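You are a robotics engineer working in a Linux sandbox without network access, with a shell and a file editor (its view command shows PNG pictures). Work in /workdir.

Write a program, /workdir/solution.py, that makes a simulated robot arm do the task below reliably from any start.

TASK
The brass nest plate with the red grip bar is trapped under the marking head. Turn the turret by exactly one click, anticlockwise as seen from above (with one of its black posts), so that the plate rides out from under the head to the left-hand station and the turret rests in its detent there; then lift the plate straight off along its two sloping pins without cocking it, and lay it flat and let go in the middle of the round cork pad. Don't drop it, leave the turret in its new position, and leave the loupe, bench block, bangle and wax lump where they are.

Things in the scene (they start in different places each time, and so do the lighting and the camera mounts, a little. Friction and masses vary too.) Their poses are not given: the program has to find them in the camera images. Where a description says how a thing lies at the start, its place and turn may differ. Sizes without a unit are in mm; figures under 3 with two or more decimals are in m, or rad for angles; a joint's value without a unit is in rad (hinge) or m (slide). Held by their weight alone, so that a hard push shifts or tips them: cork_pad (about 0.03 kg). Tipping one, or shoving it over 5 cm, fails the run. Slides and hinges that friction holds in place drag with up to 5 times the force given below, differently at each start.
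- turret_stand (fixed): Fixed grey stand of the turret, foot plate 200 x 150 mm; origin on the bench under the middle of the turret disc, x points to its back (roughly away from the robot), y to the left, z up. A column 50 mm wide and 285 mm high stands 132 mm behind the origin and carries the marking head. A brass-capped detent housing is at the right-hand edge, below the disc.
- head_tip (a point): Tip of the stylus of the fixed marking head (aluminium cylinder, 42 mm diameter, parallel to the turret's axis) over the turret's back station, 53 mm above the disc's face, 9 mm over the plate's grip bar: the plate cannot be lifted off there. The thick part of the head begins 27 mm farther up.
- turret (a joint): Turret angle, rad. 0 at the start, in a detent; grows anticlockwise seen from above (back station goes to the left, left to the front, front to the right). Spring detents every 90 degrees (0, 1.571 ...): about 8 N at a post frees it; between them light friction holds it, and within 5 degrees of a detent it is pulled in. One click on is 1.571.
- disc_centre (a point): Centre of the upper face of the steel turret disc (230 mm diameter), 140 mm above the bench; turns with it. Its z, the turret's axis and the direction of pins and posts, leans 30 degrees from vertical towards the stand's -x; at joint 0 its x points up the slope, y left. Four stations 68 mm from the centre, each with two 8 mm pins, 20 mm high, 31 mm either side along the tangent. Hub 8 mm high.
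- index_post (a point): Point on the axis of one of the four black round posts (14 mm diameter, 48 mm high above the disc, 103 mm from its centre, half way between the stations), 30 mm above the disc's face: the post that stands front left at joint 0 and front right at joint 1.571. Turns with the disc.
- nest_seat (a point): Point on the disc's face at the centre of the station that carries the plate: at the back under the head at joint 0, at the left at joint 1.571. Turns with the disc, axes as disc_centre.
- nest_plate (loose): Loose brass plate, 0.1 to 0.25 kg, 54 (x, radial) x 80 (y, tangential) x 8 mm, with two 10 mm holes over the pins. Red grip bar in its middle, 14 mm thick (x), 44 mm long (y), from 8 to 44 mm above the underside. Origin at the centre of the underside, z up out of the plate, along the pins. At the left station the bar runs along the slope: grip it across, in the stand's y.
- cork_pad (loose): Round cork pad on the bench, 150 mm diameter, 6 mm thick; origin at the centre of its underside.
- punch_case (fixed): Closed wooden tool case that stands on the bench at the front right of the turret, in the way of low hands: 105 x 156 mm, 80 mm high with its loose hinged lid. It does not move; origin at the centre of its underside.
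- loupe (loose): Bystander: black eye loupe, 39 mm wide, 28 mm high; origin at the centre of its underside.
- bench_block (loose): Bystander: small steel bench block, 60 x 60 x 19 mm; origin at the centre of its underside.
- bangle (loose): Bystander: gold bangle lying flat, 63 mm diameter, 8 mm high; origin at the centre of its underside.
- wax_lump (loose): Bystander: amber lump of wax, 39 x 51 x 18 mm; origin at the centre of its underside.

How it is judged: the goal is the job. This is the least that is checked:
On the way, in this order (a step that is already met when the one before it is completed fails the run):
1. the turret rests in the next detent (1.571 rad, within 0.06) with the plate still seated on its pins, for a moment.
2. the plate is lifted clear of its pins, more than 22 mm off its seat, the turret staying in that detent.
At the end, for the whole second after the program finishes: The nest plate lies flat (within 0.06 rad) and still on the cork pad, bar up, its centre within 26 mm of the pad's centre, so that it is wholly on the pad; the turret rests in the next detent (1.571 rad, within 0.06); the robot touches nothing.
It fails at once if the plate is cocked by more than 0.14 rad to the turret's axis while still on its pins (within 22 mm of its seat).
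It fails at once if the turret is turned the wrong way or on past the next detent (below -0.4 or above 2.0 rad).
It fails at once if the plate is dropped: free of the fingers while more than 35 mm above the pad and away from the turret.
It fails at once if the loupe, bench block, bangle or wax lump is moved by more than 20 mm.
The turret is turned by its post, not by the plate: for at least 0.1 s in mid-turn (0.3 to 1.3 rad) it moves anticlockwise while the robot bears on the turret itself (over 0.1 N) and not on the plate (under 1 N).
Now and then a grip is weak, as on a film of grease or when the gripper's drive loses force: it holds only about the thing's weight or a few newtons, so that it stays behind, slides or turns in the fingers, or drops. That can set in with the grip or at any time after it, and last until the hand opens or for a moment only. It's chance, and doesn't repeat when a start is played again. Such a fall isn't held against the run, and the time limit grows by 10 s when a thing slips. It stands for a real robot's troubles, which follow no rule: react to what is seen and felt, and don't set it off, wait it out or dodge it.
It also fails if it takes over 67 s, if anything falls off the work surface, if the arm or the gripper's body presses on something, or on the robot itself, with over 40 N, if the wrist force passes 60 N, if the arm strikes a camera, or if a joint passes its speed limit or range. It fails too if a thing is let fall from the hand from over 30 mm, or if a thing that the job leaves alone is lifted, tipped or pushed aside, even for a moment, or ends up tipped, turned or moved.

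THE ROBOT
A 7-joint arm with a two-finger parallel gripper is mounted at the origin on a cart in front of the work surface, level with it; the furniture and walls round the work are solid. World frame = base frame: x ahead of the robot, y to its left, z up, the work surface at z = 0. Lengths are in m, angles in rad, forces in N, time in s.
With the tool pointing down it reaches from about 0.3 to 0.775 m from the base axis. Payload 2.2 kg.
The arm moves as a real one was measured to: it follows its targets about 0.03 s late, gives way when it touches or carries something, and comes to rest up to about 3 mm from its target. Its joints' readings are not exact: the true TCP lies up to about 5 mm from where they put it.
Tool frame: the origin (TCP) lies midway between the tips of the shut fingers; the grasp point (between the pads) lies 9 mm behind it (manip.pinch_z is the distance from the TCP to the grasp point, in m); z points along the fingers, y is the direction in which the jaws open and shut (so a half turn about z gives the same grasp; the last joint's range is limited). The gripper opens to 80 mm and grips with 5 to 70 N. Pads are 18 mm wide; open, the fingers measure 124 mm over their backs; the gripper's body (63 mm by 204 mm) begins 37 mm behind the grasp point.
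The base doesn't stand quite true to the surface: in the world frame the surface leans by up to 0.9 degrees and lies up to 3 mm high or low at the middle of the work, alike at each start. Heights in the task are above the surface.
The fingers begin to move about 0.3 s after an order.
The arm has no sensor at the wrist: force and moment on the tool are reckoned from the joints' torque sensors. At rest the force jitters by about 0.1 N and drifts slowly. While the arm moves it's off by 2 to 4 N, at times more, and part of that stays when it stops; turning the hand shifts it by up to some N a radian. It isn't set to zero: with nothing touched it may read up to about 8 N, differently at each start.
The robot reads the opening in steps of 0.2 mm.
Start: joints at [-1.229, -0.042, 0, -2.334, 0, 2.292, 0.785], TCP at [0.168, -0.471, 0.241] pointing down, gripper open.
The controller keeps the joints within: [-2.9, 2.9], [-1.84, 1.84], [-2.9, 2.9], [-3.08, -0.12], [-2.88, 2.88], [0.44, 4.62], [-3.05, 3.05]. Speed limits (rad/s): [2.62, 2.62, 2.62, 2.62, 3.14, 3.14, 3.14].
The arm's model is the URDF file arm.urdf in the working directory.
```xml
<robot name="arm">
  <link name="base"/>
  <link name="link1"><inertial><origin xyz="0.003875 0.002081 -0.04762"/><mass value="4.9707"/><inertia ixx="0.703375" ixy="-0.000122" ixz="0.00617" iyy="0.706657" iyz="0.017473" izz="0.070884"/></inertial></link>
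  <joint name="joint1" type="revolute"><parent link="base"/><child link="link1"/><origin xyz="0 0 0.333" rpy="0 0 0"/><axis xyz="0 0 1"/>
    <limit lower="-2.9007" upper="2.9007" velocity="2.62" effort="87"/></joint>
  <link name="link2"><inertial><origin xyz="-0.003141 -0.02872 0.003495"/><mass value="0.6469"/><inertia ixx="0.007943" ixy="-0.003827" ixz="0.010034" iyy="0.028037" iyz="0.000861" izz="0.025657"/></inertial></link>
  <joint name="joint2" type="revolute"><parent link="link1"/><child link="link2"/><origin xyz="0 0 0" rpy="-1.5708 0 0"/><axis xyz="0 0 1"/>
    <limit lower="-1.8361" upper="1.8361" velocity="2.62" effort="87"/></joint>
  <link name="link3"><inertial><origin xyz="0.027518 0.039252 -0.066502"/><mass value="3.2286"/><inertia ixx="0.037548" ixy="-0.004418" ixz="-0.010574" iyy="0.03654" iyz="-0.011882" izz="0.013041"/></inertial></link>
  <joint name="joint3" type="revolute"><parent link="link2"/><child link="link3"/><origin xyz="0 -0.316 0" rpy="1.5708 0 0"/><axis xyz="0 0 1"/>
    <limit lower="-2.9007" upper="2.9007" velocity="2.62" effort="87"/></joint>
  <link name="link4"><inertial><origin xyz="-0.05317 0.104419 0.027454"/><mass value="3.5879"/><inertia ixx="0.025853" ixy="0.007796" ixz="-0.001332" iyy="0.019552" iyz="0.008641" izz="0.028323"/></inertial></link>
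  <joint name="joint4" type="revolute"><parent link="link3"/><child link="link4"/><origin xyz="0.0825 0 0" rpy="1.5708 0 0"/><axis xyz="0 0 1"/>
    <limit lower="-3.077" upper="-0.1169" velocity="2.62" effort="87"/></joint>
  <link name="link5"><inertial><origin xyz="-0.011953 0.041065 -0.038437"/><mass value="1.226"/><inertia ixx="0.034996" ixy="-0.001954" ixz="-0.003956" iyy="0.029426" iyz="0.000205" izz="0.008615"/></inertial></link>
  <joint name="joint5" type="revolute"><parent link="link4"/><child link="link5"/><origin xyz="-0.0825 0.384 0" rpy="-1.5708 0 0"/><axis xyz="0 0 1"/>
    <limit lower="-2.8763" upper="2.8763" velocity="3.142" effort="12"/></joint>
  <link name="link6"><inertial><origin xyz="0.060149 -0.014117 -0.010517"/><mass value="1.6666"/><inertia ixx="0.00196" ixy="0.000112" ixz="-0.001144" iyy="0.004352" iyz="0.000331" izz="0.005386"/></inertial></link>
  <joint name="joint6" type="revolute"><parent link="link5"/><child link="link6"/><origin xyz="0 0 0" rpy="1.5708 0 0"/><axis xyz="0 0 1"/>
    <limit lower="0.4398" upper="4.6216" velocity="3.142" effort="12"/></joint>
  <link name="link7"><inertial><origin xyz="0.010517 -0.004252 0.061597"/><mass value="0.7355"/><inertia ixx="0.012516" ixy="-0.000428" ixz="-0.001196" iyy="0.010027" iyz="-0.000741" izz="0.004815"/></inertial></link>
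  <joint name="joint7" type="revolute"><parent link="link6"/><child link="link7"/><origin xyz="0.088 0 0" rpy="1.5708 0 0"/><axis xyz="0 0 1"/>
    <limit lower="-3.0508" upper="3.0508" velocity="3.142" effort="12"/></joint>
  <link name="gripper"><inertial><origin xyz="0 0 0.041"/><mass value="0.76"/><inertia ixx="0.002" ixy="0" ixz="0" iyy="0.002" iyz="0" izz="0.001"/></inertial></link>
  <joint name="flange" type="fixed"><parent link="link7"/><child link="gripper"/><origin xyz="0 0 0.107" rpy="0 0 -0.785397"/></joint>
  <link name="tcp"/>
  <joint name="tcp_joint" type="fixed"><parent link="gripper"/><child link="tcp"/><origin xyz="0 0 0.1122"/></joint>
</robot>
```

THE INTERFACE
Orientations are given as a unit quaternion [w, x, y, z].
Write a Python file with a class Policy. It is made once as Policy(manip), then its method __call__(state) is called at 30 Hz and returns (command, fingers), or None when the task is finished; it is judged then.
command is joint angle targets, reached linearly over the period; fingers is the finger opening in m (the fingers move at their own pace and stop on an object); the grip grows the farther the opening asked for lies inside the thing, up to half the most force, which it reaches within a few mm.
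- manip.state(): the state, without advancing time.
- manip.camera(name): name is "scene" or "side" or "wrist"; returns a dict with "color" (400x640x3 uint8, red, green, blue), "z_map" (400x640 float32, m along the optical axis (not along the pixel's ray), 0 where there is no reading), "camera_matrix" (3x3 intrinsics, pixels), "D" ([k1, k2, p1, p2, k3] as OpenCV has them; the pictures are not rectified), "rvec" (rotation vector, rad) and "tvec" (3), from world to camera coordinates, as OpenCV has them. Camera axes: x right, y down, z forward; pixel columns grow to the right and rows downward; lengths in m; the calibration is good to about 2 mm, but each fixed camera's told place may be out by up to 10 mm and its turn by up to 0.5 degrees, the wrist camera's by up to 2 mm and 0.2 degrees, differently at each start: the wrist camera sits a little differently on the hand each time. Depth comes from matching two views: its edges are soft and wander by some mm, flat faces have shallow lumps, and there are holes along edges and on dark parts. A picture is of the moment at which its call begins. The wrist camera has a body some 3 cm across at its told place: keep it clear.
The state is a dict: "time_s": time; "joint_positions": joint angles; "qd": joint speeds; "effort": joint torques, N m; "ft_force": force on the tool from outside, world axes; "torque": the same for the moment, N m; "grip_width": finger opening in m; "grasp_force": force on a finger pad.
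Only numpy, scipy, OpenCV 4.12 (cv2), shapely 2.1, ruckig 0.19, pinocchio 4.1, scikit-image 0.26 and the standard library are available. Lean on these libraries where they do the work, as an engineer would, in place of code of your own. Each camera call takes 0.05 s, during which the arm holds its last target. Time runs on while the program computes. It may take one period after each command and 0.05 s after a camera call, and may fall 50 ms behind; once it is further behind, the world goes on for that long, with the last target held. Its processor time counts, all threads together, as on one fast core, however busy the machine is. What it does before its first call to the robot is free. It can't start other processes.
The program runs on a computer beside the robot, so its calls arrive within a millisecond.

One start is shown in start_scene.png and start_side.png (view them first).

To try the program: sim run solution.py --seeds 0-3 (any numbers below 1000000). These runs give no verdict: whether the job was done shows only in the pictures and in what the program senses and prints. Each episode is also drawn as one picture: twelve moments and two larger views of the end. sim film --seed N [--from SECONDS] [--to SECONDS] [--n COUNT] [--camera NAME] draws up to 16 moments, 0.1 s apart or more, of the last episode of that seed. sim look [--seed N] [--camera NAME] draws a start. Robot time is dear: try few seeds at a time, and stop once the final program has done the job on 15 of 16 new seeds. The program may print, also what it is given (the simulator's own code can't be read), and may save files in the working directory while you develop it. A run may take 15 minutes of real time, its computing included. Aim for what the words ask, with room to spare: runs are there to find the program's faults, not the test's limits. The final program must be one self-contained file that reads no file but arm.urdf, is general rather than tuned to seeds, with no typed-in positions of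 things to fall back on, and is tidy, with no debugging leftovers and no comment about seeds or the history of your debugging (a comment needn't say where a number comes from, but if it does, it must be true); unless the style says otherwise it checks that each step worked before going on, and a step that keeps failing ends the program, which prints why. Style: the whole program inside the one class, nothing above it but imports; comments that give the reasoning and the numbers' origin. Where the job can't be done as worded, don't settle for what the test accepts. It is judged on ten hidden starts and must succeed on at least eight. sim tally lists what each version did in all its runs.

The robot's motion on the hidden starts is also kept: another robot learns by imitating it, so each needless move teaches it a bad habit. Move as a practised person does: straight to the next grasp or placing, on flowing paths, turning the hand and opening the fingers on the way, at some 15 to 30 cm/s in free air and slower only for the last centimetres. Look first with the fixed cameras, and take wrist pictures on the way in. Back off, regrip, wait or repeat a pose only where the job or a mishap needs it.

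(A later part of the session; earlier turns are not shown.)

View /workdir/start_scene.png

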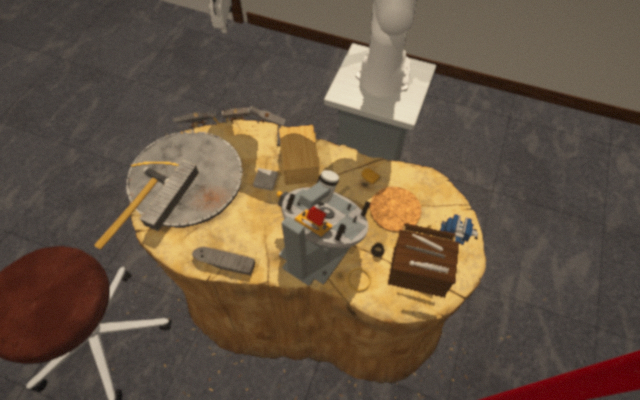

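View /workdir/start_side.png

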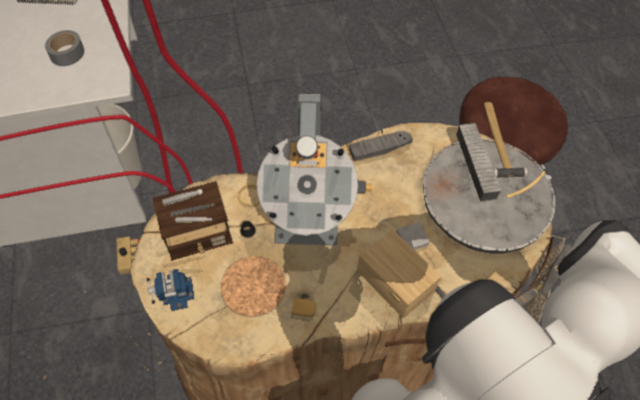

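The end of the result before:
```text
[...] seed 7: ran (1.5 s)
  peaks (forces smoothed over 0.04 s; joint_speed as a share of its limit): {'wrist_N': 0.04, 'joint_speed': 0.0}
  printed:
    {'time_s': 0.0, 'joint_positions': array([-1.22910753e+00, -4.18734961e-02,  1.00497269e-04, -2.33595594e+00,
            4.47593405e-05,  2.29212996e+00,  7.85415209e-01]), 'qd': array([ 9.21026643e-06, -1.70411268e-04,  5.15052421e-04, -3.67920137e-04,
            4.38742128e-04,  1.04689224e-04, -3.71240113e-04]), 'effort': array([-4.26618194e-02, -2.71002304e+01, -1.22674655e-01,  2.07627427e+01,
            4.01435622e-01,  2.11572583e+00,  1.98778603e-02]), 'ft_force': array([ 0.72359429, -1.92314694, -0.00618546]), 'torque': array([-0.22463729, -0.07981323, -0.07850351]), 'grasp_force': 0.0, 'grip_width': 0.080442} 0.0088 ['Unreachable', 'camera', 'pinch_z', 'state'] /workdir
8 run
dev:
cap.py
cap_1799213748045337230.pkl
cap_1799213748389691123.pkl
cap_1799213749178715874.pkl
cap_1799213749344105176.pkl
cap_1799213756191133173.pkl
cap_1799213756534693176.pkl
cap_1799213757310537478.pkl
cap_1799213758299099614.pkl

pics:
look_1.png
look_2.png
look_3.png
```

```bash
cd /workdir; cat > dev/v.py <<'E'
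import pickle,glob,numpy as np,cv2
np.set_printoptions(precision=4,suppress=True)
fs=sorted(glob.glob('dev/cap_*.pkl'))
rows=[]
for f in fs:
    d=pickle.load(open(f,'rb'))
    for n in ('scene','side','wrist'):
        c=d[n];R=cv2.Rodrigues(np.array(c['rvec']))[0]
        print(n,-R.T@c['tvec'],R[2],c['camera_matrix'][[0,1,0,1],[0,1,2,2]],c['D'])
        if n=='wrist' and f==fs[0]:print(R.T)
    c=d['side']
    z=c['z_map']; zc=cv2.applyColorMap(np.clip((z-0.7)/0.6*255,0,255).astype('u1'),cv2.COLORMAP_TURBO); zc[z==0]=0
    rows.append(np.hstack([c['color'][60:360,120:480,::-1],zc[60:360,120:480]]))
cv2.imwrite('dev/a.png',np.vstack([np.hstack(rows[i:i+2]) for i in range(0,8,2)]))
E
python dev/v.py
```

View /workdir/dev/a.png

```text
scene [1.1658 0.2093 1.1493] [-0.4886 -0.1543 -0.8587] [458.5414 458.5414 322.8422 192.5474] [0.0438 0.     0.     0.     0.    ]
side [-0.1153  0.1893  1.2805] [ 0.4956 -0.1503 -0.8554] [596.9014 596.9014 319.7972 207.9855] [-0.1248  0.      0.      0.      0.    ]
wrist [ 0.1732 -0.5538  0.3337] [-0.1222  0.3458 -0.9303] [330.9031 330.9031 318.4039 194.0792] [-0.0712  0.      0.      0.      0.    ]
[[-0.9425 -0.311  -0.1222]
 [-0.3341  0.8768  0.3458]
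 [-0.0004  0.3667 -0.9303]]
scene [1.1419 0.1927 1.155 ] [-0.4937 -0.1582 -0.8551] [458.5414 458.5414 322.8422 192.5474] [0.0438 0.     0.     0.     0.    ]
side [-0.1091  0.1867  1.2764] [ 0.5224 -0.1163 -0.8448] [596.9014 596.9014 319.7972 207.9855] [-0.1248  0.      0.      0.      0.    ]
wrist [ 0.1732 -0.5538  0.3337] [-0.1222  0.3458 -0.9303] [330.9031 330.9031 318.4039 194.0792] [-0.0712  0.      0.      0.      0.    ]
scene [1.1527 0.2053 1.1596] [-0.5021 -0.154  -0.851 ] [458.5414 458.5414 322.8422 192.5474] [0.0438 0.     0.     0.     0.    ]
side [-0.1334  0.186   1.2736] [ 0.522  -0.1243 -0.8438] [596.9014 596.9014 319.7972 207.9855] [-0.1248  0.      0.      0.      0.    ]
wrist [ 0.1732 -0.5538  0.3337] [-0.1222  0.3458 -0.9303] [330.9031 330.9031 318.4039 194.0792] [-0.0712  0.      0.      0.      0.    ]
scene [1.1479 0.1898 1.1504] [-0.5147 -0.157  -0.8429] [458.5414 458.5414 322.8422 192.5474] [0.0438 0.     0.     0.     0.    ]
side [-0.1328  0.1847  1.2568] [ 0.5166 -0.1386 -0.8449] [596.9014 596.9014 319.7972 207.9855] [-0.1248  0.      0.      0.      0.    ]
wrist [ 0.1732 -0.5538  0.3337] [-0.1222  0.3458 -0.9303] [330.9031 330.9031 318.4039 194.0792] [-0.0712  0.      0.      0.      0.    ]
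scene [1.1567 0.22   1.15  ] [-0.4958 -0.174  -0.8508] [458.5414 458.5414 322.8422 192.5474] [0.0438 0.     0.     0.     0.    ]
side [-0.1065  0.1787  1.2687] [ 0.5036 -0.1117 -0.8567] [596.9014 596.9014 319.7972 207.9855] [-0.1248  0.      0.      0.      0.    ]
wrist [ 0.1732 -0.5538  0.3337] [-0.1222  0.3458 -0.9303] [330.9031 330.9031 318.4039 194.0792] [-0.0712  0.      0.      0.      0.    ]
scene [1.1587 0.2149 1.1745] [-0.4899 -0.173  -0.8545] [458.5414 458.5414 322.8422 192.5474] [0.0438 0.     0.     0.     0.    ]
side [-0.1264  0.1892  1.2811] [ 0.5195 -0.1434 -0.8423] [596.9014 596.9014 319.7972 207.9855] [-0.1248  0.      0.      0.      0.    ]
wrist [ 0.1732 -0.5538  0.3337] [-0.1222  0.3458 -0.9303] [330.9031 330.9031 318.4039 194.0792] [-0.0712  0.      0.      0.      0.    ]
scene [1.1664 0.2211 1.1752] [-0.495  -0.1701 -0.8521] [458.5414 458.5414 322.8422 192.5474] [0.0438 0.     0.     0.     0.    ]
side [-0.1318  0.1834  1.2841] [ 0.5175 -0.114  -0.848 ] [596.9014 596.9014 319.7972 207.9855] [-0.1248  0.      0.      0.      0.    ]
wrist [ 0.1732 -0.5538  0.3337] [-0.1222  0.3458 -0.9303] [330.9031 330.9031 318.4039 194.0792] [-0.0712  0.      0.      0.      0.    ]
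scene [1.1329 0.1997 1.1447] [-0.4952 -0.1698 -0.852 ] [458.5414 458.5414 322.8422 192.5474] [0.0438 0.     0.     0.     0.    ]
side [-0.132   0.1679  1.2535] [ 0.5264 -0.1192 -0.8418] [596.9014 596.9014 319.7972 207.9855] [-0.1248  0.      0.      0.      0.    ]
wrist [ 0.1732 -0.5538  0.3337] [-0.1222  0.3458 -0.9303] [330.9031 330.9031 318.4039 194.0792] [-0.0712  0.      0.      0.      0.    ]
```

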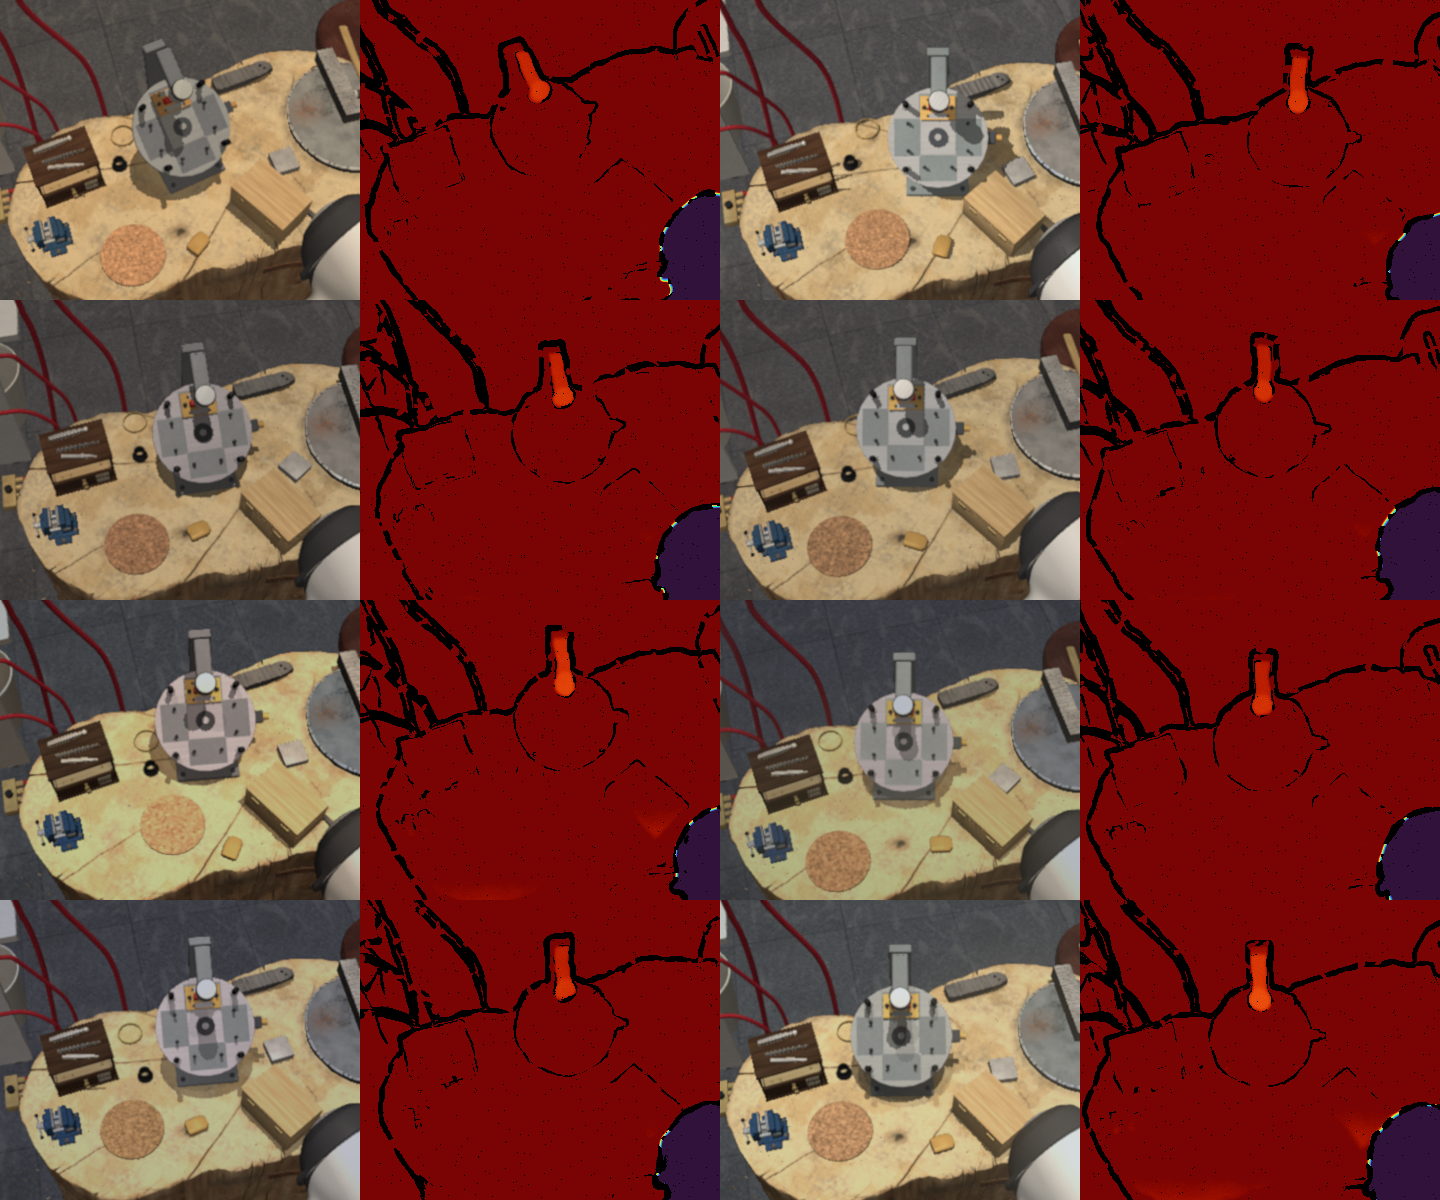

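```bash
cd /workdir; cat > dev/u.py <<'E'
import pickle,glob,numpy as np,cv2
np.set_printoptions(precision=4,suppress=True,linewidth=160)
def cloud(c):
    h,w=c['z_map'].shape
    uv=np.stack(np.meshgrid(np.arange(w),np.arange(h)),-1).reshape(-1,1,2).astype('f4')
    n=cv2.undistortPoints(uv,np.array(c['camera_matrix']),np.array(c['D'])).reshape(h,w,2)
    z=c['z_map']
    P=np.dstack([n*z[...,None],z]);R=cv2.Rodrigues(np.array(c['rvec']))[0]
    return (P-np.array(c['tvec']))@R, z>0
def caps(): return [pickle.load(open(f,'rb')) for f in sorted(glob.glob('/workdir/dev/cap_*.pkl'))]
E
cat > dev/v.py <<'E'
from u import *
rows=[]
for d in caps()[:2]:
  r=[]
  for n in('side','scene'):
    c=d[n];P,ok=cloud(c)
    zc=cv2.applyColorMap(np.clip((P[...,2]+.02)/0.32*255,0,255).astype('u1'),cv2.COLORMAP_TURBO); zc[~ok]=0
    sl=(slice(80,340),slice(190,450))
    r+=[cv2.resize(x[sl],None,fx=1.8,fy=1.8,interpolation=cv2.INTER_NEAREST) for x in(c['color'][...,::-1],zc)]
  rows.append(np.hstack(r))
  r=[]
  for n in('side','scene'):
    c=d[n];P,ok=cloud(c)
    im=np.zeros((468,468,3),'u1');im2=im.copy()
    p=P[ok];col=c['color'][ok][:,::-1];o=np.argsort(p[:,2])
    for q,cc in zip(p[o],col[o]):
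        if q[2]<-.05 or q[2]>.4: continue
        cv2.circle(im,(int(234-q[1]*600),int(468-(q[0]-.2)*600)),1,cc.tolist(),-1)
        if abs(q[1])<.15: cv2.circle(im2,(int((q[0]-.35)*1000),int(400-q[2]*1000)),1,cc.tolist(),-1)
    r+=[im,im2]
  rows.append(np.hstack(r))
cv2.imwrite('a.png',np.vstack(rows))
E
cd dev; python v.py
```

View /workdir/dev/a.png

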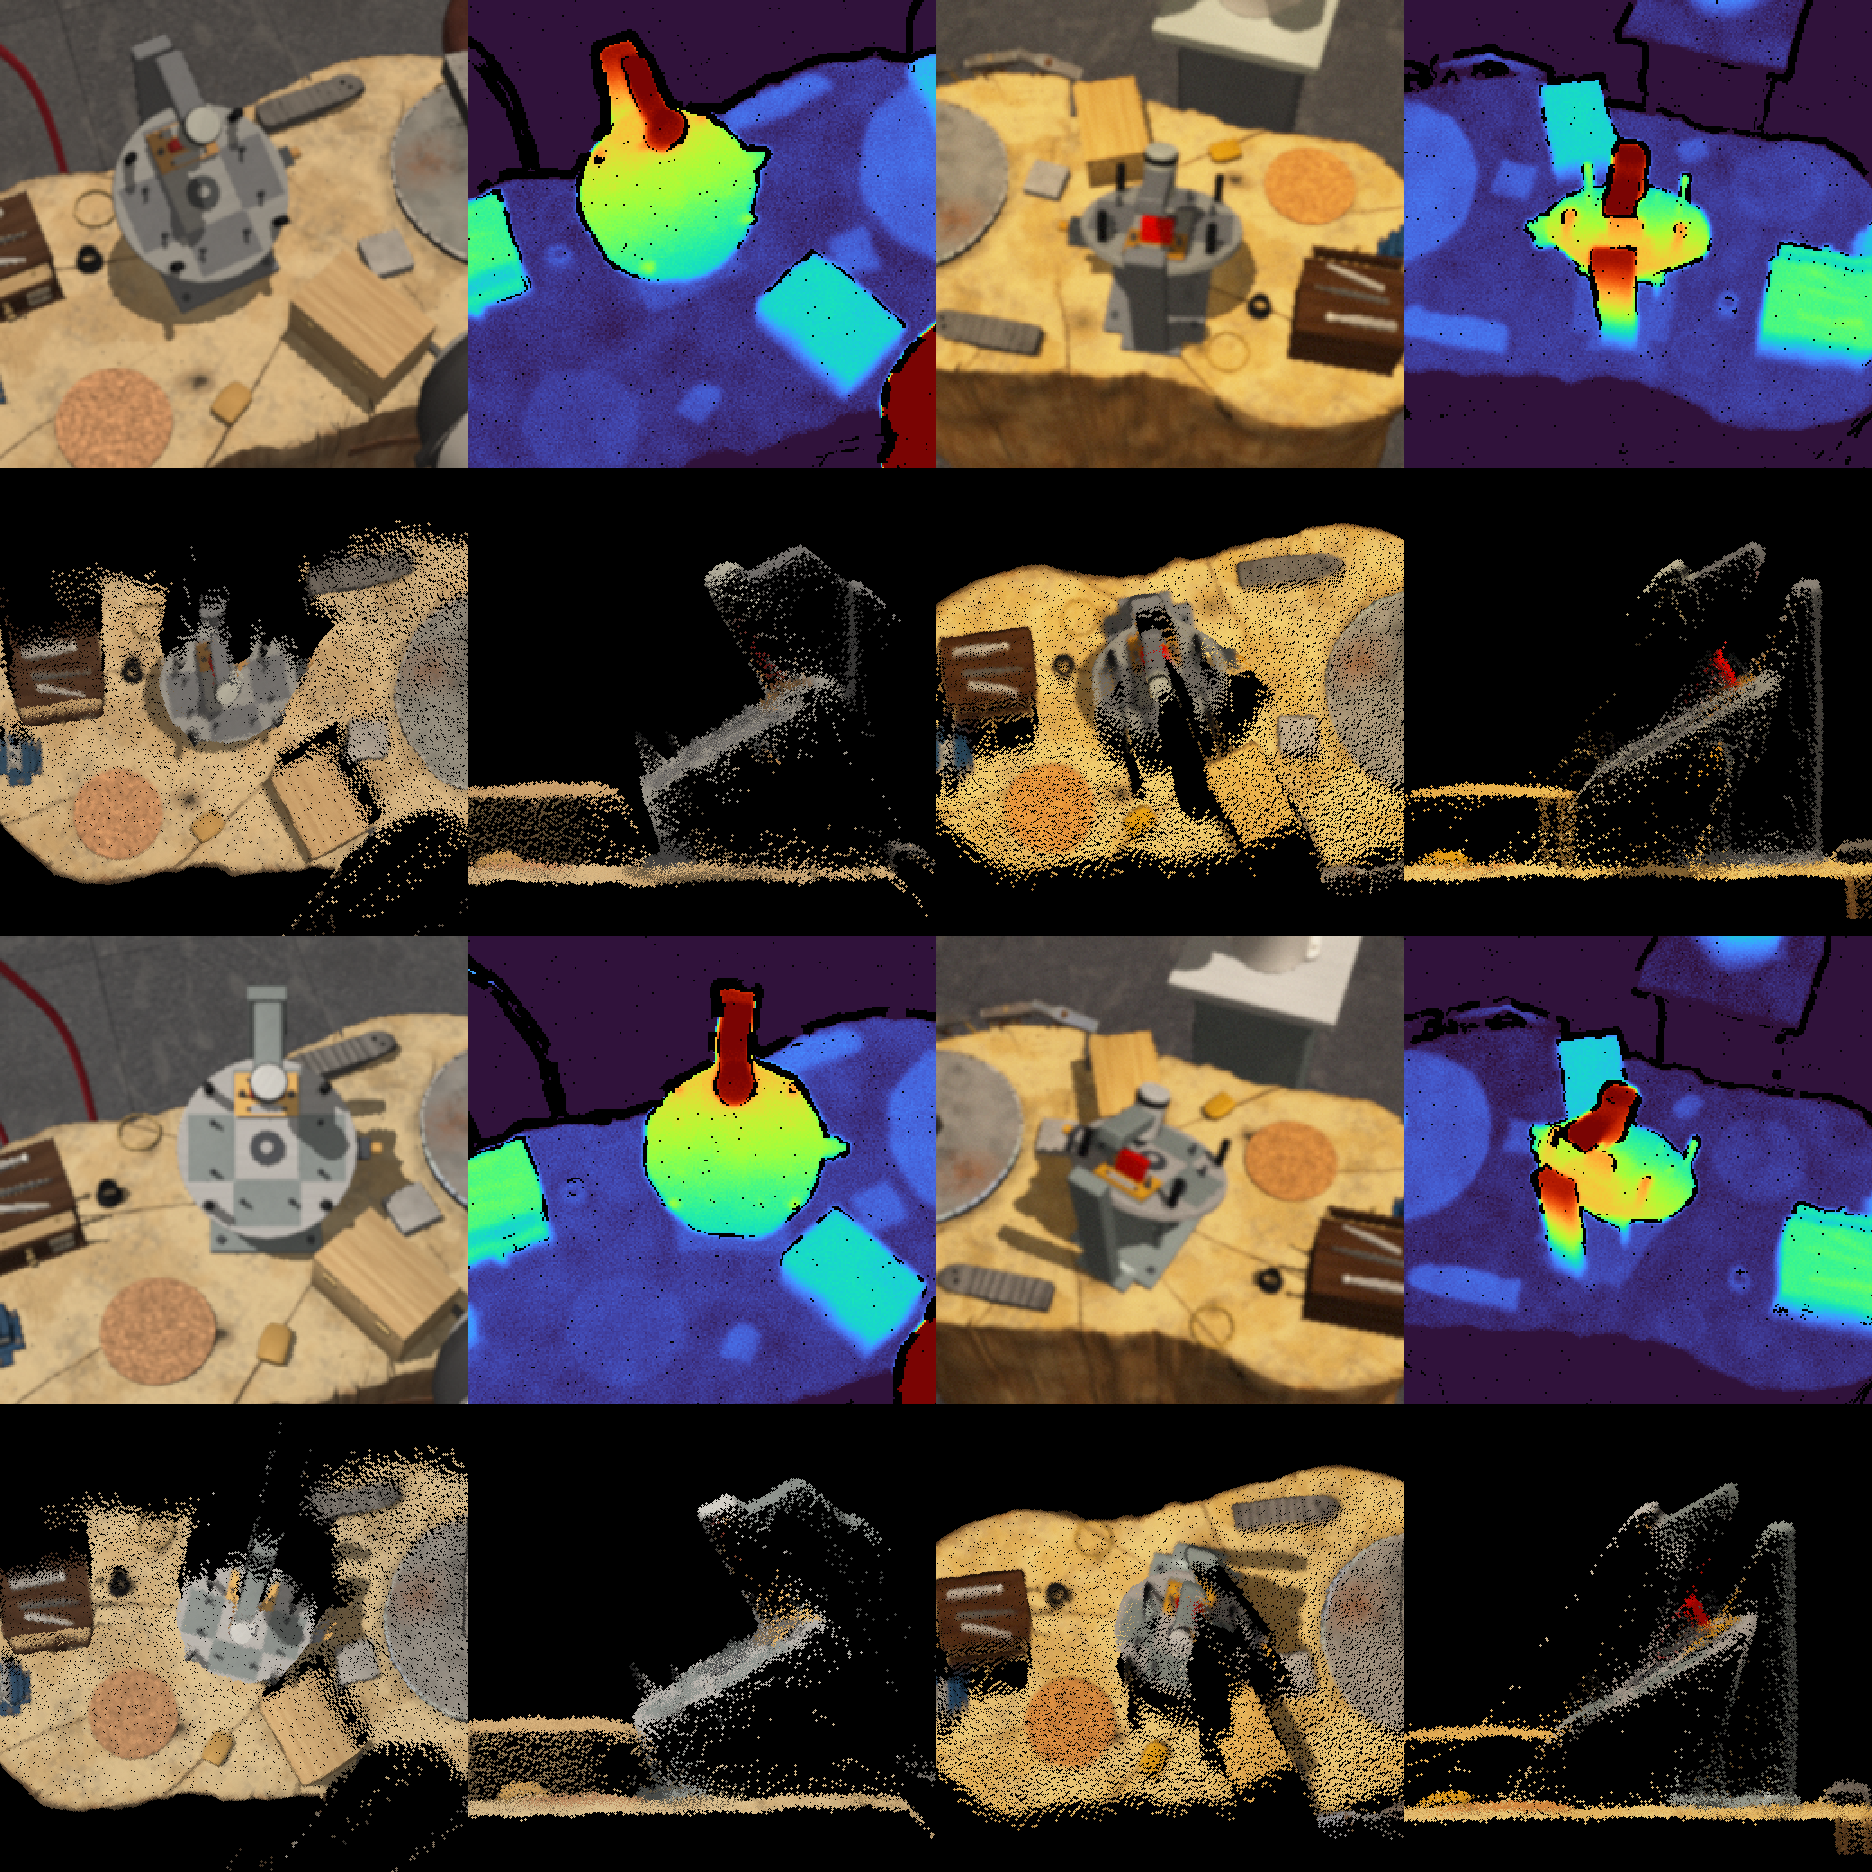

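```bash
cd /workdir/dev; cat > p1.py <<'E'
from u import *
import time
ims=[]
for d in caps():
  for cam in ('side','scene'):
    c=d[cam];P,ok=cloud(c);t=time.time()
    S=cv2.blur(P.astype('f4'),(5,5)); good=cv2.erode(ok.astype('u1'),np.ones((1,1)))>0
    w=cv2.blur(ok.astype('f4'),(5,5)); S=cv2.blur((P*ok[...,None]).astype('f4'),(5,5))/np.maximum(w,.01)[...,None]
    N=np.cross(np.roll(S,-3,0)-np.roll(S,3,0),np.roll(S,-3,1)-np.roll(S,3,1));N/=np.linalg.norm(N,axis=2,keepdims=True)+1e-12
    m=ok&(abs(np.degrees(np.arccos(np.clip(N[...,2],-1,1)))-30)<12)&(abs(P[...,2]-.14)<.07)&(N[...,0]<0)
    m=cv2.morphologyEx(m.astype('u1'),cv2.MORPH_OPEN,np.ones((3,3)))
    n,l,st,_=cv2.connectedComponentsWithStats(m);k=1+np.argmax(st[1:,4]);p=P[l==k]
    o=p.mean(0);nn=np.median(N[l==k],0)
    for i in range(4):
        sel=ok&(abs((P-o)@nn)<.005)&(np.linalg.norm(P-o,axis=2)<.14)
        p=P[sel];o=p.mean(0);nn=np.linalg.eigh(np.cov(p.T))[1][:,0];nn*=np.sign(nn[2])
    ex=np.array([0,0,1])-nn[2]*nn;ex/=np.linalg.norm(ex);ey=np.cross(nn,ex)
    q=np.c_[(p-o)@ex,(p-o)@ey].astype('f4');(a,b),r=cv2.minEnclosingCircle(q)
    print(cam,st[k,4],o+a*ex+b*ey,round(r,4),'tilt',np.degrees(np.arccos(nn[2])).round(1),'yaw',np.degrees(np.arctan2(-nn[1],-nn[0])).round(1))
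    if cam=='side':
        lab=cv2.cvtColor(cv2.blur(c['color'],(3,3)),cv2.COLOR_RGB2LAB); f=cv2.blur(c['color'],(3,3)).astype('f4')+1
        g=np.log(f[...,0]/f[...,1])
        ims.append(np.hstack([np.clip(g*400,0,255).astype('u1')[150:380,120:440],np.clip((P[...,2]+.015)*6000,0,255).astype('u1')[150:380,120:440]]))
cv2.imwrite('a.png',np.vstack([np.hstack(ims[i:i+2]) for i in range(0,8,2)]))
c=caps()[0]['wrist'];z=c['z_map'];print(z[z>0].min(), z[335,385],z[335,115],z[380,440])
E
python p1.py
```

View /workdir/dev/a.png

```text
side 3665 [0.6181 0.0092 0.1373] 0.1152 tilt 31.4 yaw 8.2
scene 469 [0.6425 0.0155 0.1477] 0.1346 tilt 30.3 yaw 10.1
side 3966 [ 0.5942 -0.0229  0.1291] 0.1293 tilt 30.6 yaw -14.5
scene 1026 [ 0.6142 -0.0122  0.1439] 0.1317 tilt 31.5 yaw -18.7
side 3988 [0.6142 0.0057 0.1449] 0.1189 tilt 30.5 yaw -0.5
scene 760 [0.6196 0.0399 0.1497] 0.1333 tilt 32.9 yaw -7.3
side 3825 [0.6286 0.0099 0.1299] 0.1185 tilt 30.1 yaw -17.0
scene 1008 [0.6331 0.0188 0.1561] 0.1348 tilt 30.4 yaw -16.2
side 3838 [0.6317 0.0038 0.1507] 0.1183 tilt 31.4 yaw -8.9
scene 938 [ 0.6451 -0.0122  0.1558] 0.131 tilt 29.6 yaw -11.3
side 3974 [0.615  0.0252 0.1398] 0.1189 tilt 30.2 yaw -13.9
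scene 912 [0.6216 0.0213 0.161 ] 0.1341 tilt 30.8 yaw -16.0
side 4047 [0.6243 0.0048 0.1548] 0.1181 tilt 30.7 yaw -7.5
scene 756 [0.6343 0.0168 0.1513] 0.1291 tilt 32.6 yaw -10.4
side 4352 [0.5997 0.0437 0.1409] 0.1128 tilt 30.1 yaw -9.7
scene 901 [0.6143 0.0469 0.1531] 0.1339 tilt 31.8 yaw -13.4
0.061373245 0.09618239 0.10437809 0.076731384
```

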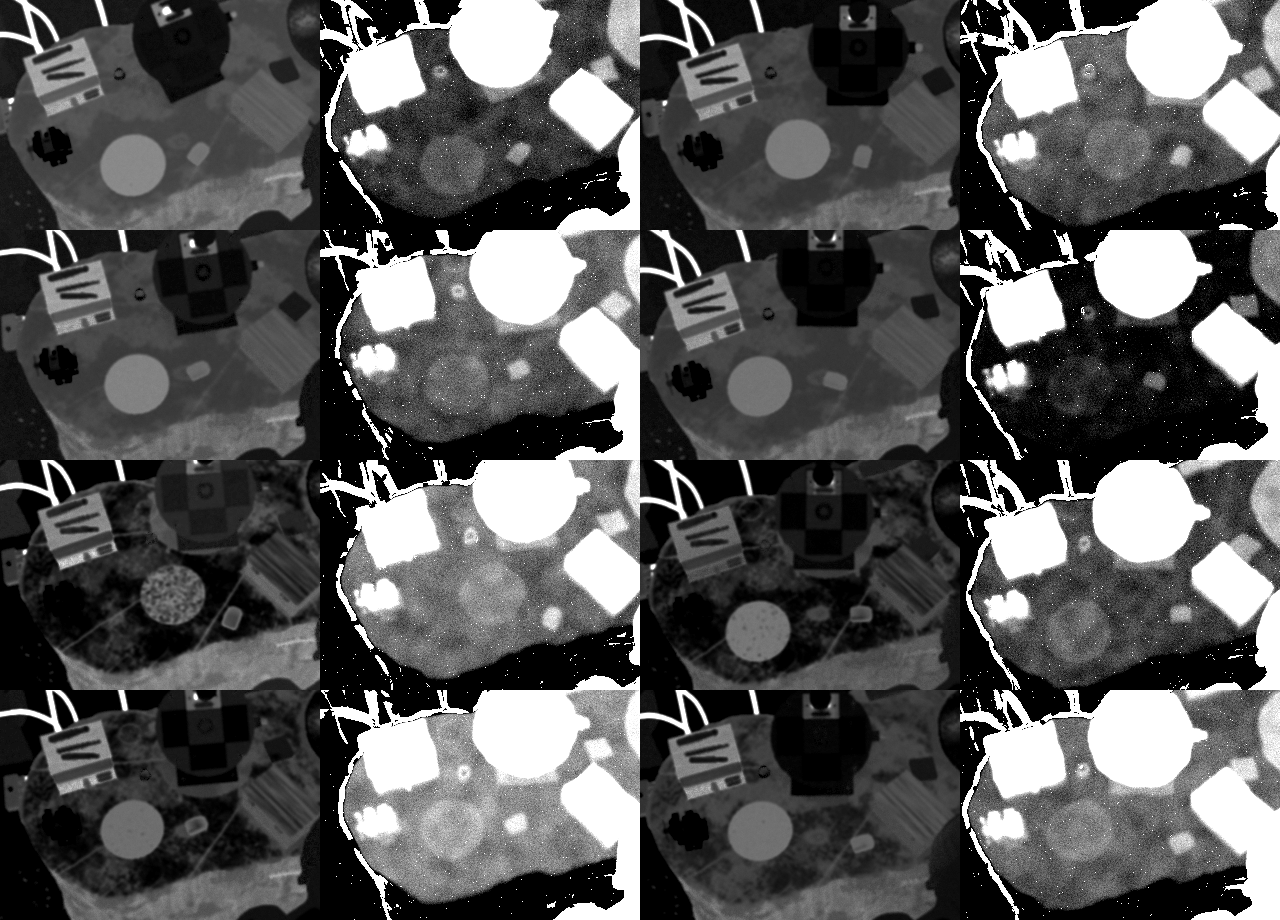

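```bash
cd /workdir/dev; cat > k.py <<'E'
from u import *
import pinocchio as pin
from scipy.spatial.transform import Rotation as Rot
m=pin.buildModelFromUrdf('../arm.urdf');D=m.createData();f=m.getFrameId('tcp')
d=caps()[0];q0=d['st']['joint_positions'];pin.framesForwardKinematics(m,D,q0);T=D.oMf[f].copy()
c=d['wrist'];R=cv2.Rodrigues(np.array(c['rvec']))[0];print('cam in tool',T.actInv(-R.T@c['tvec']),'\n',T.rotation.T@R.T)
P,ok=cloud(c);p=(P[ok]-T.translation)@T.rotation;p=p[np.linalg.norm(p,axis=1)<.09]
for z in np.arange(-.04,.006,.004):
    s=p[(abs(p[:,2]-z)<.002)]
    for sg in(1,-1):
        t=s[s[:,1]*sg>0]
        if len(t)>5:print(round(z,3),sg,np.percentile(t[:,0],[3,97]),np.percentile(t[:,1],[3,97]))
def ik(q,p,R):
    for i in range(300):
        J=pin.computeFrameJacobian(m,D,q,f,pin.LOCAL_WORLD_ALIGNED);pin.framesForwardKinematics(m,D,q);T=D.oMf[f]
        e=np.r_[p-T.translation,pin.log3(R@T.rotation.T)];Ji=np.linalg.pinv(J)
        n=np.zeros(7);n[2]=-q[2]
        q=q+.2*(Ji@e+(np.eye(7)-Ji@J)@n)
    return q
for yaw in(-.35,0,.35):
    Rd=Rot.from_euler('ZY',[yaw,-np.pi/6]).as_matrix();o=np.array([.62,.01,.14]);q=np.array([0,.2,0,-2.2,0,2.8,-1.6])
    for l,s in(([-.073,.073,.11],135),([-.073,.073,.025],135),([-.103,0,.025],160),([-.073,-.073,.025],180),([0,.068,.015],180)):
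        q=ik(q,o+Rd@l,Rd@Rot.from_euler('z',s,degrees=True).as_matrix()@np.diag([1,-1,-1]));print(yaw,l,q)
    for pp in([.3,.2,.02],[.4,.15,.02]):
        print('pad',ik(q,np.array(pp),Rot.from_euler('z',np.pi+yaw).as_matrix()@np.diag([1,-1,-1])))
E
python k.py
```

```text
cam in tool [ 0.0804  0.0225 -0.0933] 
 [[-0.0011 -0.931  -0.3649]
 [ 1.     -0.0009 -0.0008]
 [ 0.0004 -0.3649  0.931 ]]
-0.04 1 [0.0072 0.0113] [0.0486 0.0618]
-0.04 -1 [0.0024 0.0112] [-0.0591 -0.0525]
-0.036 1 [0.0059 0.0111] [0.0492 0.0619]
-0.036 -1 [-0.0029  0.0112] [-0.0629 -0.0544]
-0.032 1 [-0.0042  0.0108] [0.0505 0.0598]
-0.032 -1 [-0.0078  0.0106] [-0.0634 -0.0559]
-0.028 1 [-0.0078  0.0103] [0.0484 0.0573]
-0.028 -1 [-0.0083  0.0102] [-0.062 -0.054]
-0.024 1 [-0.008   0.0099] [0.0461 0.0554]
-0.024 -1 [-0.0084  0.0098] [-0.0603 -0.0519]
-0.02 1 [-0.0078  0.0092] [0.0374 0.0507]
-0.02 -1 [-0.0076  0.0093] [-0.0563 -0.043 ]
-0.016 1 [-0.012   0.0096] [0.0369 0.0517]
-0.016 -1 [-0.0104  0.0094] [-0.0578 -0.0426]
-0.012 1 [-0.0077  0.0096] [0.0369 0.0524]
-0.012 -1 [-0.0082  0.0095] [-0.0575 -0.043 ]
-0.008 1 [-0.0085  0.0094] [0.0369 0.0513]
-0.008 -1 [-0.0082  0.0093] [-0.0568 -0.0426]
-0.004 1 [-0.0272  0.0088] [0.0369 0.0545]
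-0.004 -1 [-0.0156  0.0086] [-0.0628 -0.0426]
-0.0 1 [-0.0401  0.0057] [0.0373 0.0634]
-0.0 -1 [-0.0318  0.0056] [-0.0801 -0.0442]
0.004 1 [-0.0446  0.0024] [0.0382 0.0665]
0.004 -1 [-0.0336  0.0026] [-0.0852 -0.0472]
-0.35 [-0.073, 0.073, 0.11] [ 0.1963  0.0711 -0.     -2.4323 -0.9839  2.8243 -0.1261]
-0.35 [-0.073, 0.073, 0.025] [ 0.1267  0.3345 -0.     -2.2589 -1.2659  2.8987  0.107 ]
-0.35 [-0.103, 0, 0.025] [-0.01    0.2721 -0.     -2.3799 -1.6233  2.9738 -0.0857]
-0.35 [-0.073, -0.073, 0.025] [-0.1971  0.2438 -0.     -2.3869 -1.6703  3.065  -0.553 ]
-0.35 [0, 0.068, 0.015] [ 0.0815  0.3883  0.     -2.1235 -0.9707  2.8854 -1.0216]
pad [ 0.5666  0.2658  0.0112 -2.8036 -0.0406  3.0693 -1.3883]
pad [ 0.3585  0.3525  0.0002 -2.6015 -0.0004  2.954  -1.6472]
0 [-0.073, 0.073, 0.11] [ 0.0361 -0.0102 -0.     -2.6141 -0.8981  3.1185 -0.6416]
0 [-0.073, 0.073, 0.025] [-0.0111  0.3111 -0.     -2.3065 -1.6344  3.1472  0.054 ]
0 [-0.103, 0, 0.025] [-0.1203  0.337   0.0022 -2.218  -2.4167  3.2297  0.3087]
0 [-0.073, -0.073, 0.025] [-0.284   0.3933  0.0151 -2.0847 -2.4477  3.3437 -0.1365]
0 [0, 0.068, 0.015] [ 0.1952  0.5421 -0.     -1.7107 -3.4026  3.5269  1.1976]
pad [ 0.588   0.5242  0.     -2.2376 -3.1416  3.5213  1.3734]
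pad [ 0.3588  0.6489  0.     -1.9859 -3.1416  3.6483  1.1442]
0.35 [-0.073, 0.073, 0.11] [ 0.2042 -0.0714  0.     -2.6539  1.067   3.0585 -2.7628]
0.35 [-0.073, 0.073, 0.025] [ 0.2441  0.2525  0.     -2.3747  1.6997  3.0883 -3.3625]
0.35 [-0.103, 0, 0.025] [ 0.0577  0.2737 -0.     -2.377   1.6676  2.9963 -3.9306]
0.35 [-0.073, -0.073, 0.025] [-0.0831  0.3295 -0.     -2.2686  1.2948  2.9218 -4.0254]
0.35 [0, 0.068, 0.015] [ 0.2295  0.3006 -0.     -2.2892  1.0907  3.0738 -3.5504]
pad [ 0.6088  0.2658 -0.0109 -2.8036  0.0394  3.0693 -2.1472]
pad [ 0.359   0.3525 -0.0002 -2.6015  0.0003  2.954  -2.3477]
```

```bash
cd /workdir/dev; cat > k2.py <<'E'
from u import *
import pinocchio as pin
from scipy.spatial.transform import Rotation as Rot
m=pin.buildModelFromUrdf('../arm.urdf');D=m.createData();f=m.getFrameId('tcp')
q0=np.array([-1.229, -0.042, 0, -2.334, 0, 2.292, 0.785])
def RR(x): return (Rot.from_rotvec([x[3],x[4],0])*Rot.from_euler('z',x[5])).as_matrix()@np.diag([1,-1,-1])
def ik(q,x,W,G):
    R=RR(x)
    for i in range(3):
        J=pin.computeFrameJacobian(m,D,q,f,pin.LOCAL_WORLD_ALIGNED);pin.framesForwardKinematics(m,D,q);T=D.oMf[f]
        e=np.r_[x[:3]-T.translation,pin.log3(R@T.rotation.T)];Ji=W[:,None]*J.T@np.linalg.inv(J*W@J.T+1e-6*np.eye(6))
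        n=-G*q*(i==0)
        q=q+Ji@(e-J@n)+n
    return q
for W,G in ((np.ones(7),np.array([0,0,.01,0,.03,0,0])),(np.ones(7),np.array([0,0,.0,0,.1,0,0])),(np.ones(7),np.zeros(7))):
 print(W,G)
 for yaw in(-.45,-.2,0,.3,.45):
  for o in ([.59,.05,.14],[.65,-.04,.14]):
    Rd=Rot.from_euler('ZY',[yaw,-np.pi/6]).as_matrix();o=np.array(o);q=q0.copy();x=np.array([.168,-.471,.241,0,0,-1.229]);tv=-np.pi/6*Rd[:,1]
    Q=[q];K=[]
    for l,s,n in(([-.073,.073,.11],135,80),([-.073,.073,.025],135,25),([-.103,0,.025],158,22),([-.073,-.073,.025],180,22),([0,.068,.08],180,30),([0,.068,.015],180,25),([0,.068,.08],180,25),(None,180,50)):
        g=np.r_[o+Rd@l,tv[:2],yaw+np.radians(s)] if l else np.array([.33,.2,.03,0,0,yaw+np.pi])
        for k in range(n): q=ik(q,x+(g-x)*(k+1)/n,W,G);Q.append(q)
        x=g;K.append(q)
    Q=np.array(Q);print(yaw,'min',Q.min(0).round(1),'max',Q.max(0).round(1),'v',(abs(np.diff(Q,axis=0)).max(0)*30).round(1),K[3].round(1))
E
python k2.py
```

```text
[1. 1. 1. 1. 1. 1. 1.] [0.   0.   0.01 0.   0.03 0.   0.  ]
-0.45 min [-1.2 -0.5  0.  -2.9 -1.6  2.3 -1.2] max [ 0.3  0.4  1.  -2.1  0.2  3.   0.8] v [0.8 1.1 1.1 0.8 1.8 1.  0.9] [-0.3  0.2  0.2 -2.5 -1.6  2.9 -0.4]
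-0.45 min [-1.2 -0.3 -0.3 -2.8 -1.5  2.3 -1.3] max [ 0.5  0.5  0.6 -2.   0.2  3.1  0.8] v [0.6 0.6 0.7 0.7 1.6 0.5 0.9] [-0.1  0.3 -0.1 -2.3 -1.5  3.1 -0.7]
-0.2 min [-1.2 -0.5  0.  -3.  -1.9  2.3 -1.3] max [ 0.2  0.4  1.2 -2.2  0.2  3.   0.8] v [1.7 1.1 1.9 0.9 2.8 0.9 1.6] [-0.6  0.2  0.4 -2.4 -1.9  3.  -0.5]
-0.2 min [-1.2 -0.3 -0.2 -2.8 -1.8  2.3 -1.6] max [ 0.5  0.4  0.5 -2.1  0.3  3.3  0.8] v [0.6 0.5 0.8 0.7 2.4 0.4 1.8] [-0.2  0.4 -0.1 -2.3 -1.4  3.3 -1.1]
0 min [-2.9 -0.5  0.  -3.  -1.1  2.3 -2.2] max [-0.1 -0.   2.8 -2.3  0.6  3.5  0.8] v [3.3 0.5 3.4 0.7 2.  0.6 1.2] [-2.7 -0.3  2.4 -2.5 -1.1  3.5 -1.4]
0 min [-1.2 -0.3 -0.3 -2.8 -0.8  2.3 -2.1] max [ 0.4  0.4  0.3 -2.2  0.4  3.4  0.8] v [0.9 0.5 0.7 0.7 3.5 0.5 1.9] [-0.6  0.4  0.3 -2.4 -0.8  3.3 -2. ]
0.3 min [-1.2 -0.5 -2.9 -3.  -0.8  2.3 -2.8] max [ 3.  -0.   0.  -2.3  0.4  3.4  0.8] v [4.7 0.5 4.8 0.6 2.1 0.6 1.6] [ 2.2 -0.4 -2.4 -2.6 -0.1  3.3 -2.8]
0.3 min [-1.2 -0.3 -0.1 -2.8 -0.2  2.3 -3.9] max [ 0.4  0.4  0.4 -2.2  1.5  3.1  0.8] v [0.7 0.4 0.3 0.4 0.8 0.4 1.8] [-0.3  0.4  0.2 -2.2  1.1  2.9 -3.9]
0.45 min [-1.2 -0.5 -2.6 -2.9 -0.8  2.3 -3.1] max [ 3.  -0.   0.  -2.3  0.7  3.4  0.8] v [2.6 0.4 2.5 0.5 1.1 0.6 1.4] [ 2.1 -0.5 -2.3 -2.5 -0.   3.2 -3.1]
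0.45 min [-1.2 -0.3 -0.1 -2.7 -0.2  2.3 -3.9] max [ 0.4  0.4  0.6 -2.1  1.4  3.1  0.8] v [0.8 0.4 0.5 0.5 0.9 0.3 1.8] [-0.4  0.4  0.2 -2.1  0.9  2.8 -3.9]
[1. 1. 1. 1. 1. 1. 1.] [0.  0.  0.  0.  0.1 0.  0. ]
-0.45 min [-1.2 -0.5 -1.1 -2.9 -1.6  2.3 -1.6] max [ 1.4  0.4  1.4 -2.2  0.4  3.   0.8] v [2.2 2.9 2.3 1.2 4.2 2.4 1.9] [ 0.1  0.2 -0.1 -2.5 -1.6  3.  -0.4]
-0.45 min [-1.2 -0.3 -0.9 -2.8 -1.2  2.3 -1.7] max [ 1.1  0.6  0.7 -2.1  0.3  3.3  0.8] v [1.1 0.6 1.2 0.7 1.6 0.6 1.7] [ 0.6  0.4 -0.7 -2.5 -0.5  3.3 -1.5]
-0.2 min [-2.4 -0.5  0.  -3.  -0.8  2.3 -1.9] max [-0.2 -0.   2.9 -2.3  0.4  3.4  0.8] v [3.1 0.6 3.4 0.7 1.4 0.5 1.1] [-2.4 -0.3  2.4 -2.7 -0.3  3.4 -1.8]
-0.2 min [-1.2 -0.3 -0.7 -2.8 -1.2  2.3 -2. ] max [ 1.   0.5  0.4 -2.2  0.3  3.4  0.8] v [1.  0.5 1.2 0.7 2.1 0.5 1.6] [-0.   0.3 -0.2 -2.5 -0.4  3.3 -2. ]
0 min [-3.  -0.5 -0.1 -3.  -0.6  2.3 -2.2] max [ 0.  -0.   2.9 -2.3  0.3  3.5  0.8] v [3.5 0.5 3.7 0.7 1.6 0.5 1.2] [-3.  -0.2  2.9 -2.6 -0.5  3.4 -2. ]
0 min [-1.2 -0.3 -0.3 -2.8 -0.4  2.3 -2.4] max [ 0.6  0.4  0.3 -2.2  0.3  3.4  0.8] v [0.8 0.5 0.6 0.6 2.5 0.5 1.2] [-0.6  0.4  0.3 -2.4 -0.3  3.3 -2.4]
0.3 min [-1.2 -0.5 -2.9 -3.  -0.4  2.3 -2.7] max [ 3.4 -0.   0.  -2.3  0.3  3.4  0.8] v [5.2 0.5 5.2 0.6 1.8 0.6 1.4] [ 2.2 -0.4 -2.4 -2.5 -0.2  3.3 -2.7]
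0.3 min [-1.2 -0.3 -0.7 -2.8 -0.3  2.3 -3.8] max [ 0.8  0.4  0.8 -2.2  1.6  3.1  0.8] v [1.4 0.6 0.8 0.5 1.6 0.4 2.4] [-0.5  0.4  0.3 -2.2  1.   3.  -3.8]
0.45 min [-1.2 -0.5 -2.9 -2.9 -0.5  2.3 -3. ] max [ 3.4 -0.   0.  -2.3  0.3  3.4  0.8] v [2.1 0.4 2.  0.5 0.9 0.6 1.4] [ 2.1 -0.5 -2.3 -2.5 -0.2  3.2 -3. ]
0.45 min [-1.2 -0.3 -0.5 -2.7 -0.4  2.3 -3.8] max [ 0.5  0.5  1.1 -2.2  1.5  3.1  0.8] v [1.1 0.4 0.8 0.4 1.1 0.4 2. ] [-0.7  0.5  0.5 -2.2  0.6  2.9 -3.7]
[1. 1. 1. 1. 1. 1. 1.] [0. 0. 0. 0. 0. 0. 0.]
-0.45 min [-1.2 -0.5  0.  -2.9 -1.7  2.3 -0.8] max [-0.4  0.5  1.2 -2.1  0.2  2.9  0.8] v [1.1 1.8 1.4 1.  2.6 1.6 1.1] [-0.9  0.2  0.9 -2.5 -1.7  2.8 -0.4]
-0.45 min [-1.2 -0.3  0.  -2.8 -1.6  2.3 -1. ] max [-0.4  0.6  0.8 -2.   0.2  2.9  0.8] v [0.5 0.6 0.7 0.7 1.8 0.6 0.9] [-0.7  0.3  0.5 -2.3 -1.6  2.9 -0.7]
-0.2 min [-2.6 -0.5  0.  -3.  -1.1  2.3 -1.6] max [-0.3 -0.   3.1 -2.3  0.3  3.5  0.8] v [2.6 0.7 2.9 0.7 1.7 0.9 1.1] [-2.2 -0.4  2.  -2.6 -1.1  3.5 -1.1]
-0.2 min [-1.2 -0.3  0.  -2.8 -1.8  2.3 -1.3] max [-0.3  0.5  0.7 -2.1  0.3  3.1  0.8] v [0.9 0.6 0.9 0.7 2.7 0.4 1.4] [-0.6  0.4  0.3 -2.3 -1.6  3.1 -1. ]
0 min [-3.1 -0.5  0.  -3.  -1.3  2.3 -1.5] max [-0.1 -0.   3.4 -2.3  0.3  3.5  0.8] v [3.1 0.6 3.2 0.7 1.7 0.9 1.2] [-2.6 -0.4  2.4 -2.5 -1.1  3.5 -1.3]
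0 min [-1.2 -0.3 -1.  -2.8 -2.2  2.3 -1.4] max [ 1.2  0.8  0.3 -1.7  0.4  3.8  0.8] v [0.7 0.5 0.8 0.8 4.2 0.5 2.5] [ 0.2  0.6 -0.6 -2.1 -1.7  3.6 -0.8]
0.3 min [-1.2 -0.5 -1.5 -2.9  0.   2.3 -4. ] max [ 1.9  0.7  0.  -2.3  1.9  3.2  0.8] v [6.2 1.6 5.7 1.3 5.6 1.3 4.9] [ 1.2  0.6 -1.2 -2.4  1.8  2.5 -4. ]
0.3 min [-1.2 -0.3 -0.2 -2.7  0.   2.3 -3.9] max [ 0.7  0.4  0.2 -2.2  1.5  3.1  0.8] v [0.6 0.4 0.3 0.5 0.7 0.4 1.7] [-0.2  0.4  0.  -2.2  1.2  2.9 -3.9]
0.45 min [-1.2 -0.5 -0.6 -2.9  0.   2.3 -4.2] max [ 1.   0.3  0.  -2.3  1.8  3.1  0.8] v [1.2 0.5 0.6 0.5 1.4 0.5 2.2] [ 0.5  0.3 -0.6 -2.3  1.5  2.8 -4.2]
0.45 min [-1.2 -0.3 -0.1 -2.7  0.   2.3 -4. ] max [ 0.6  0.4  0.2 -2.1  1.4  3.   0.8] v [0.5 0.4 0.2 0.5 0.7 0.3 1.7] [-0.3  0.4  0.1 -2.1  1.   2.8 -4. ]
```

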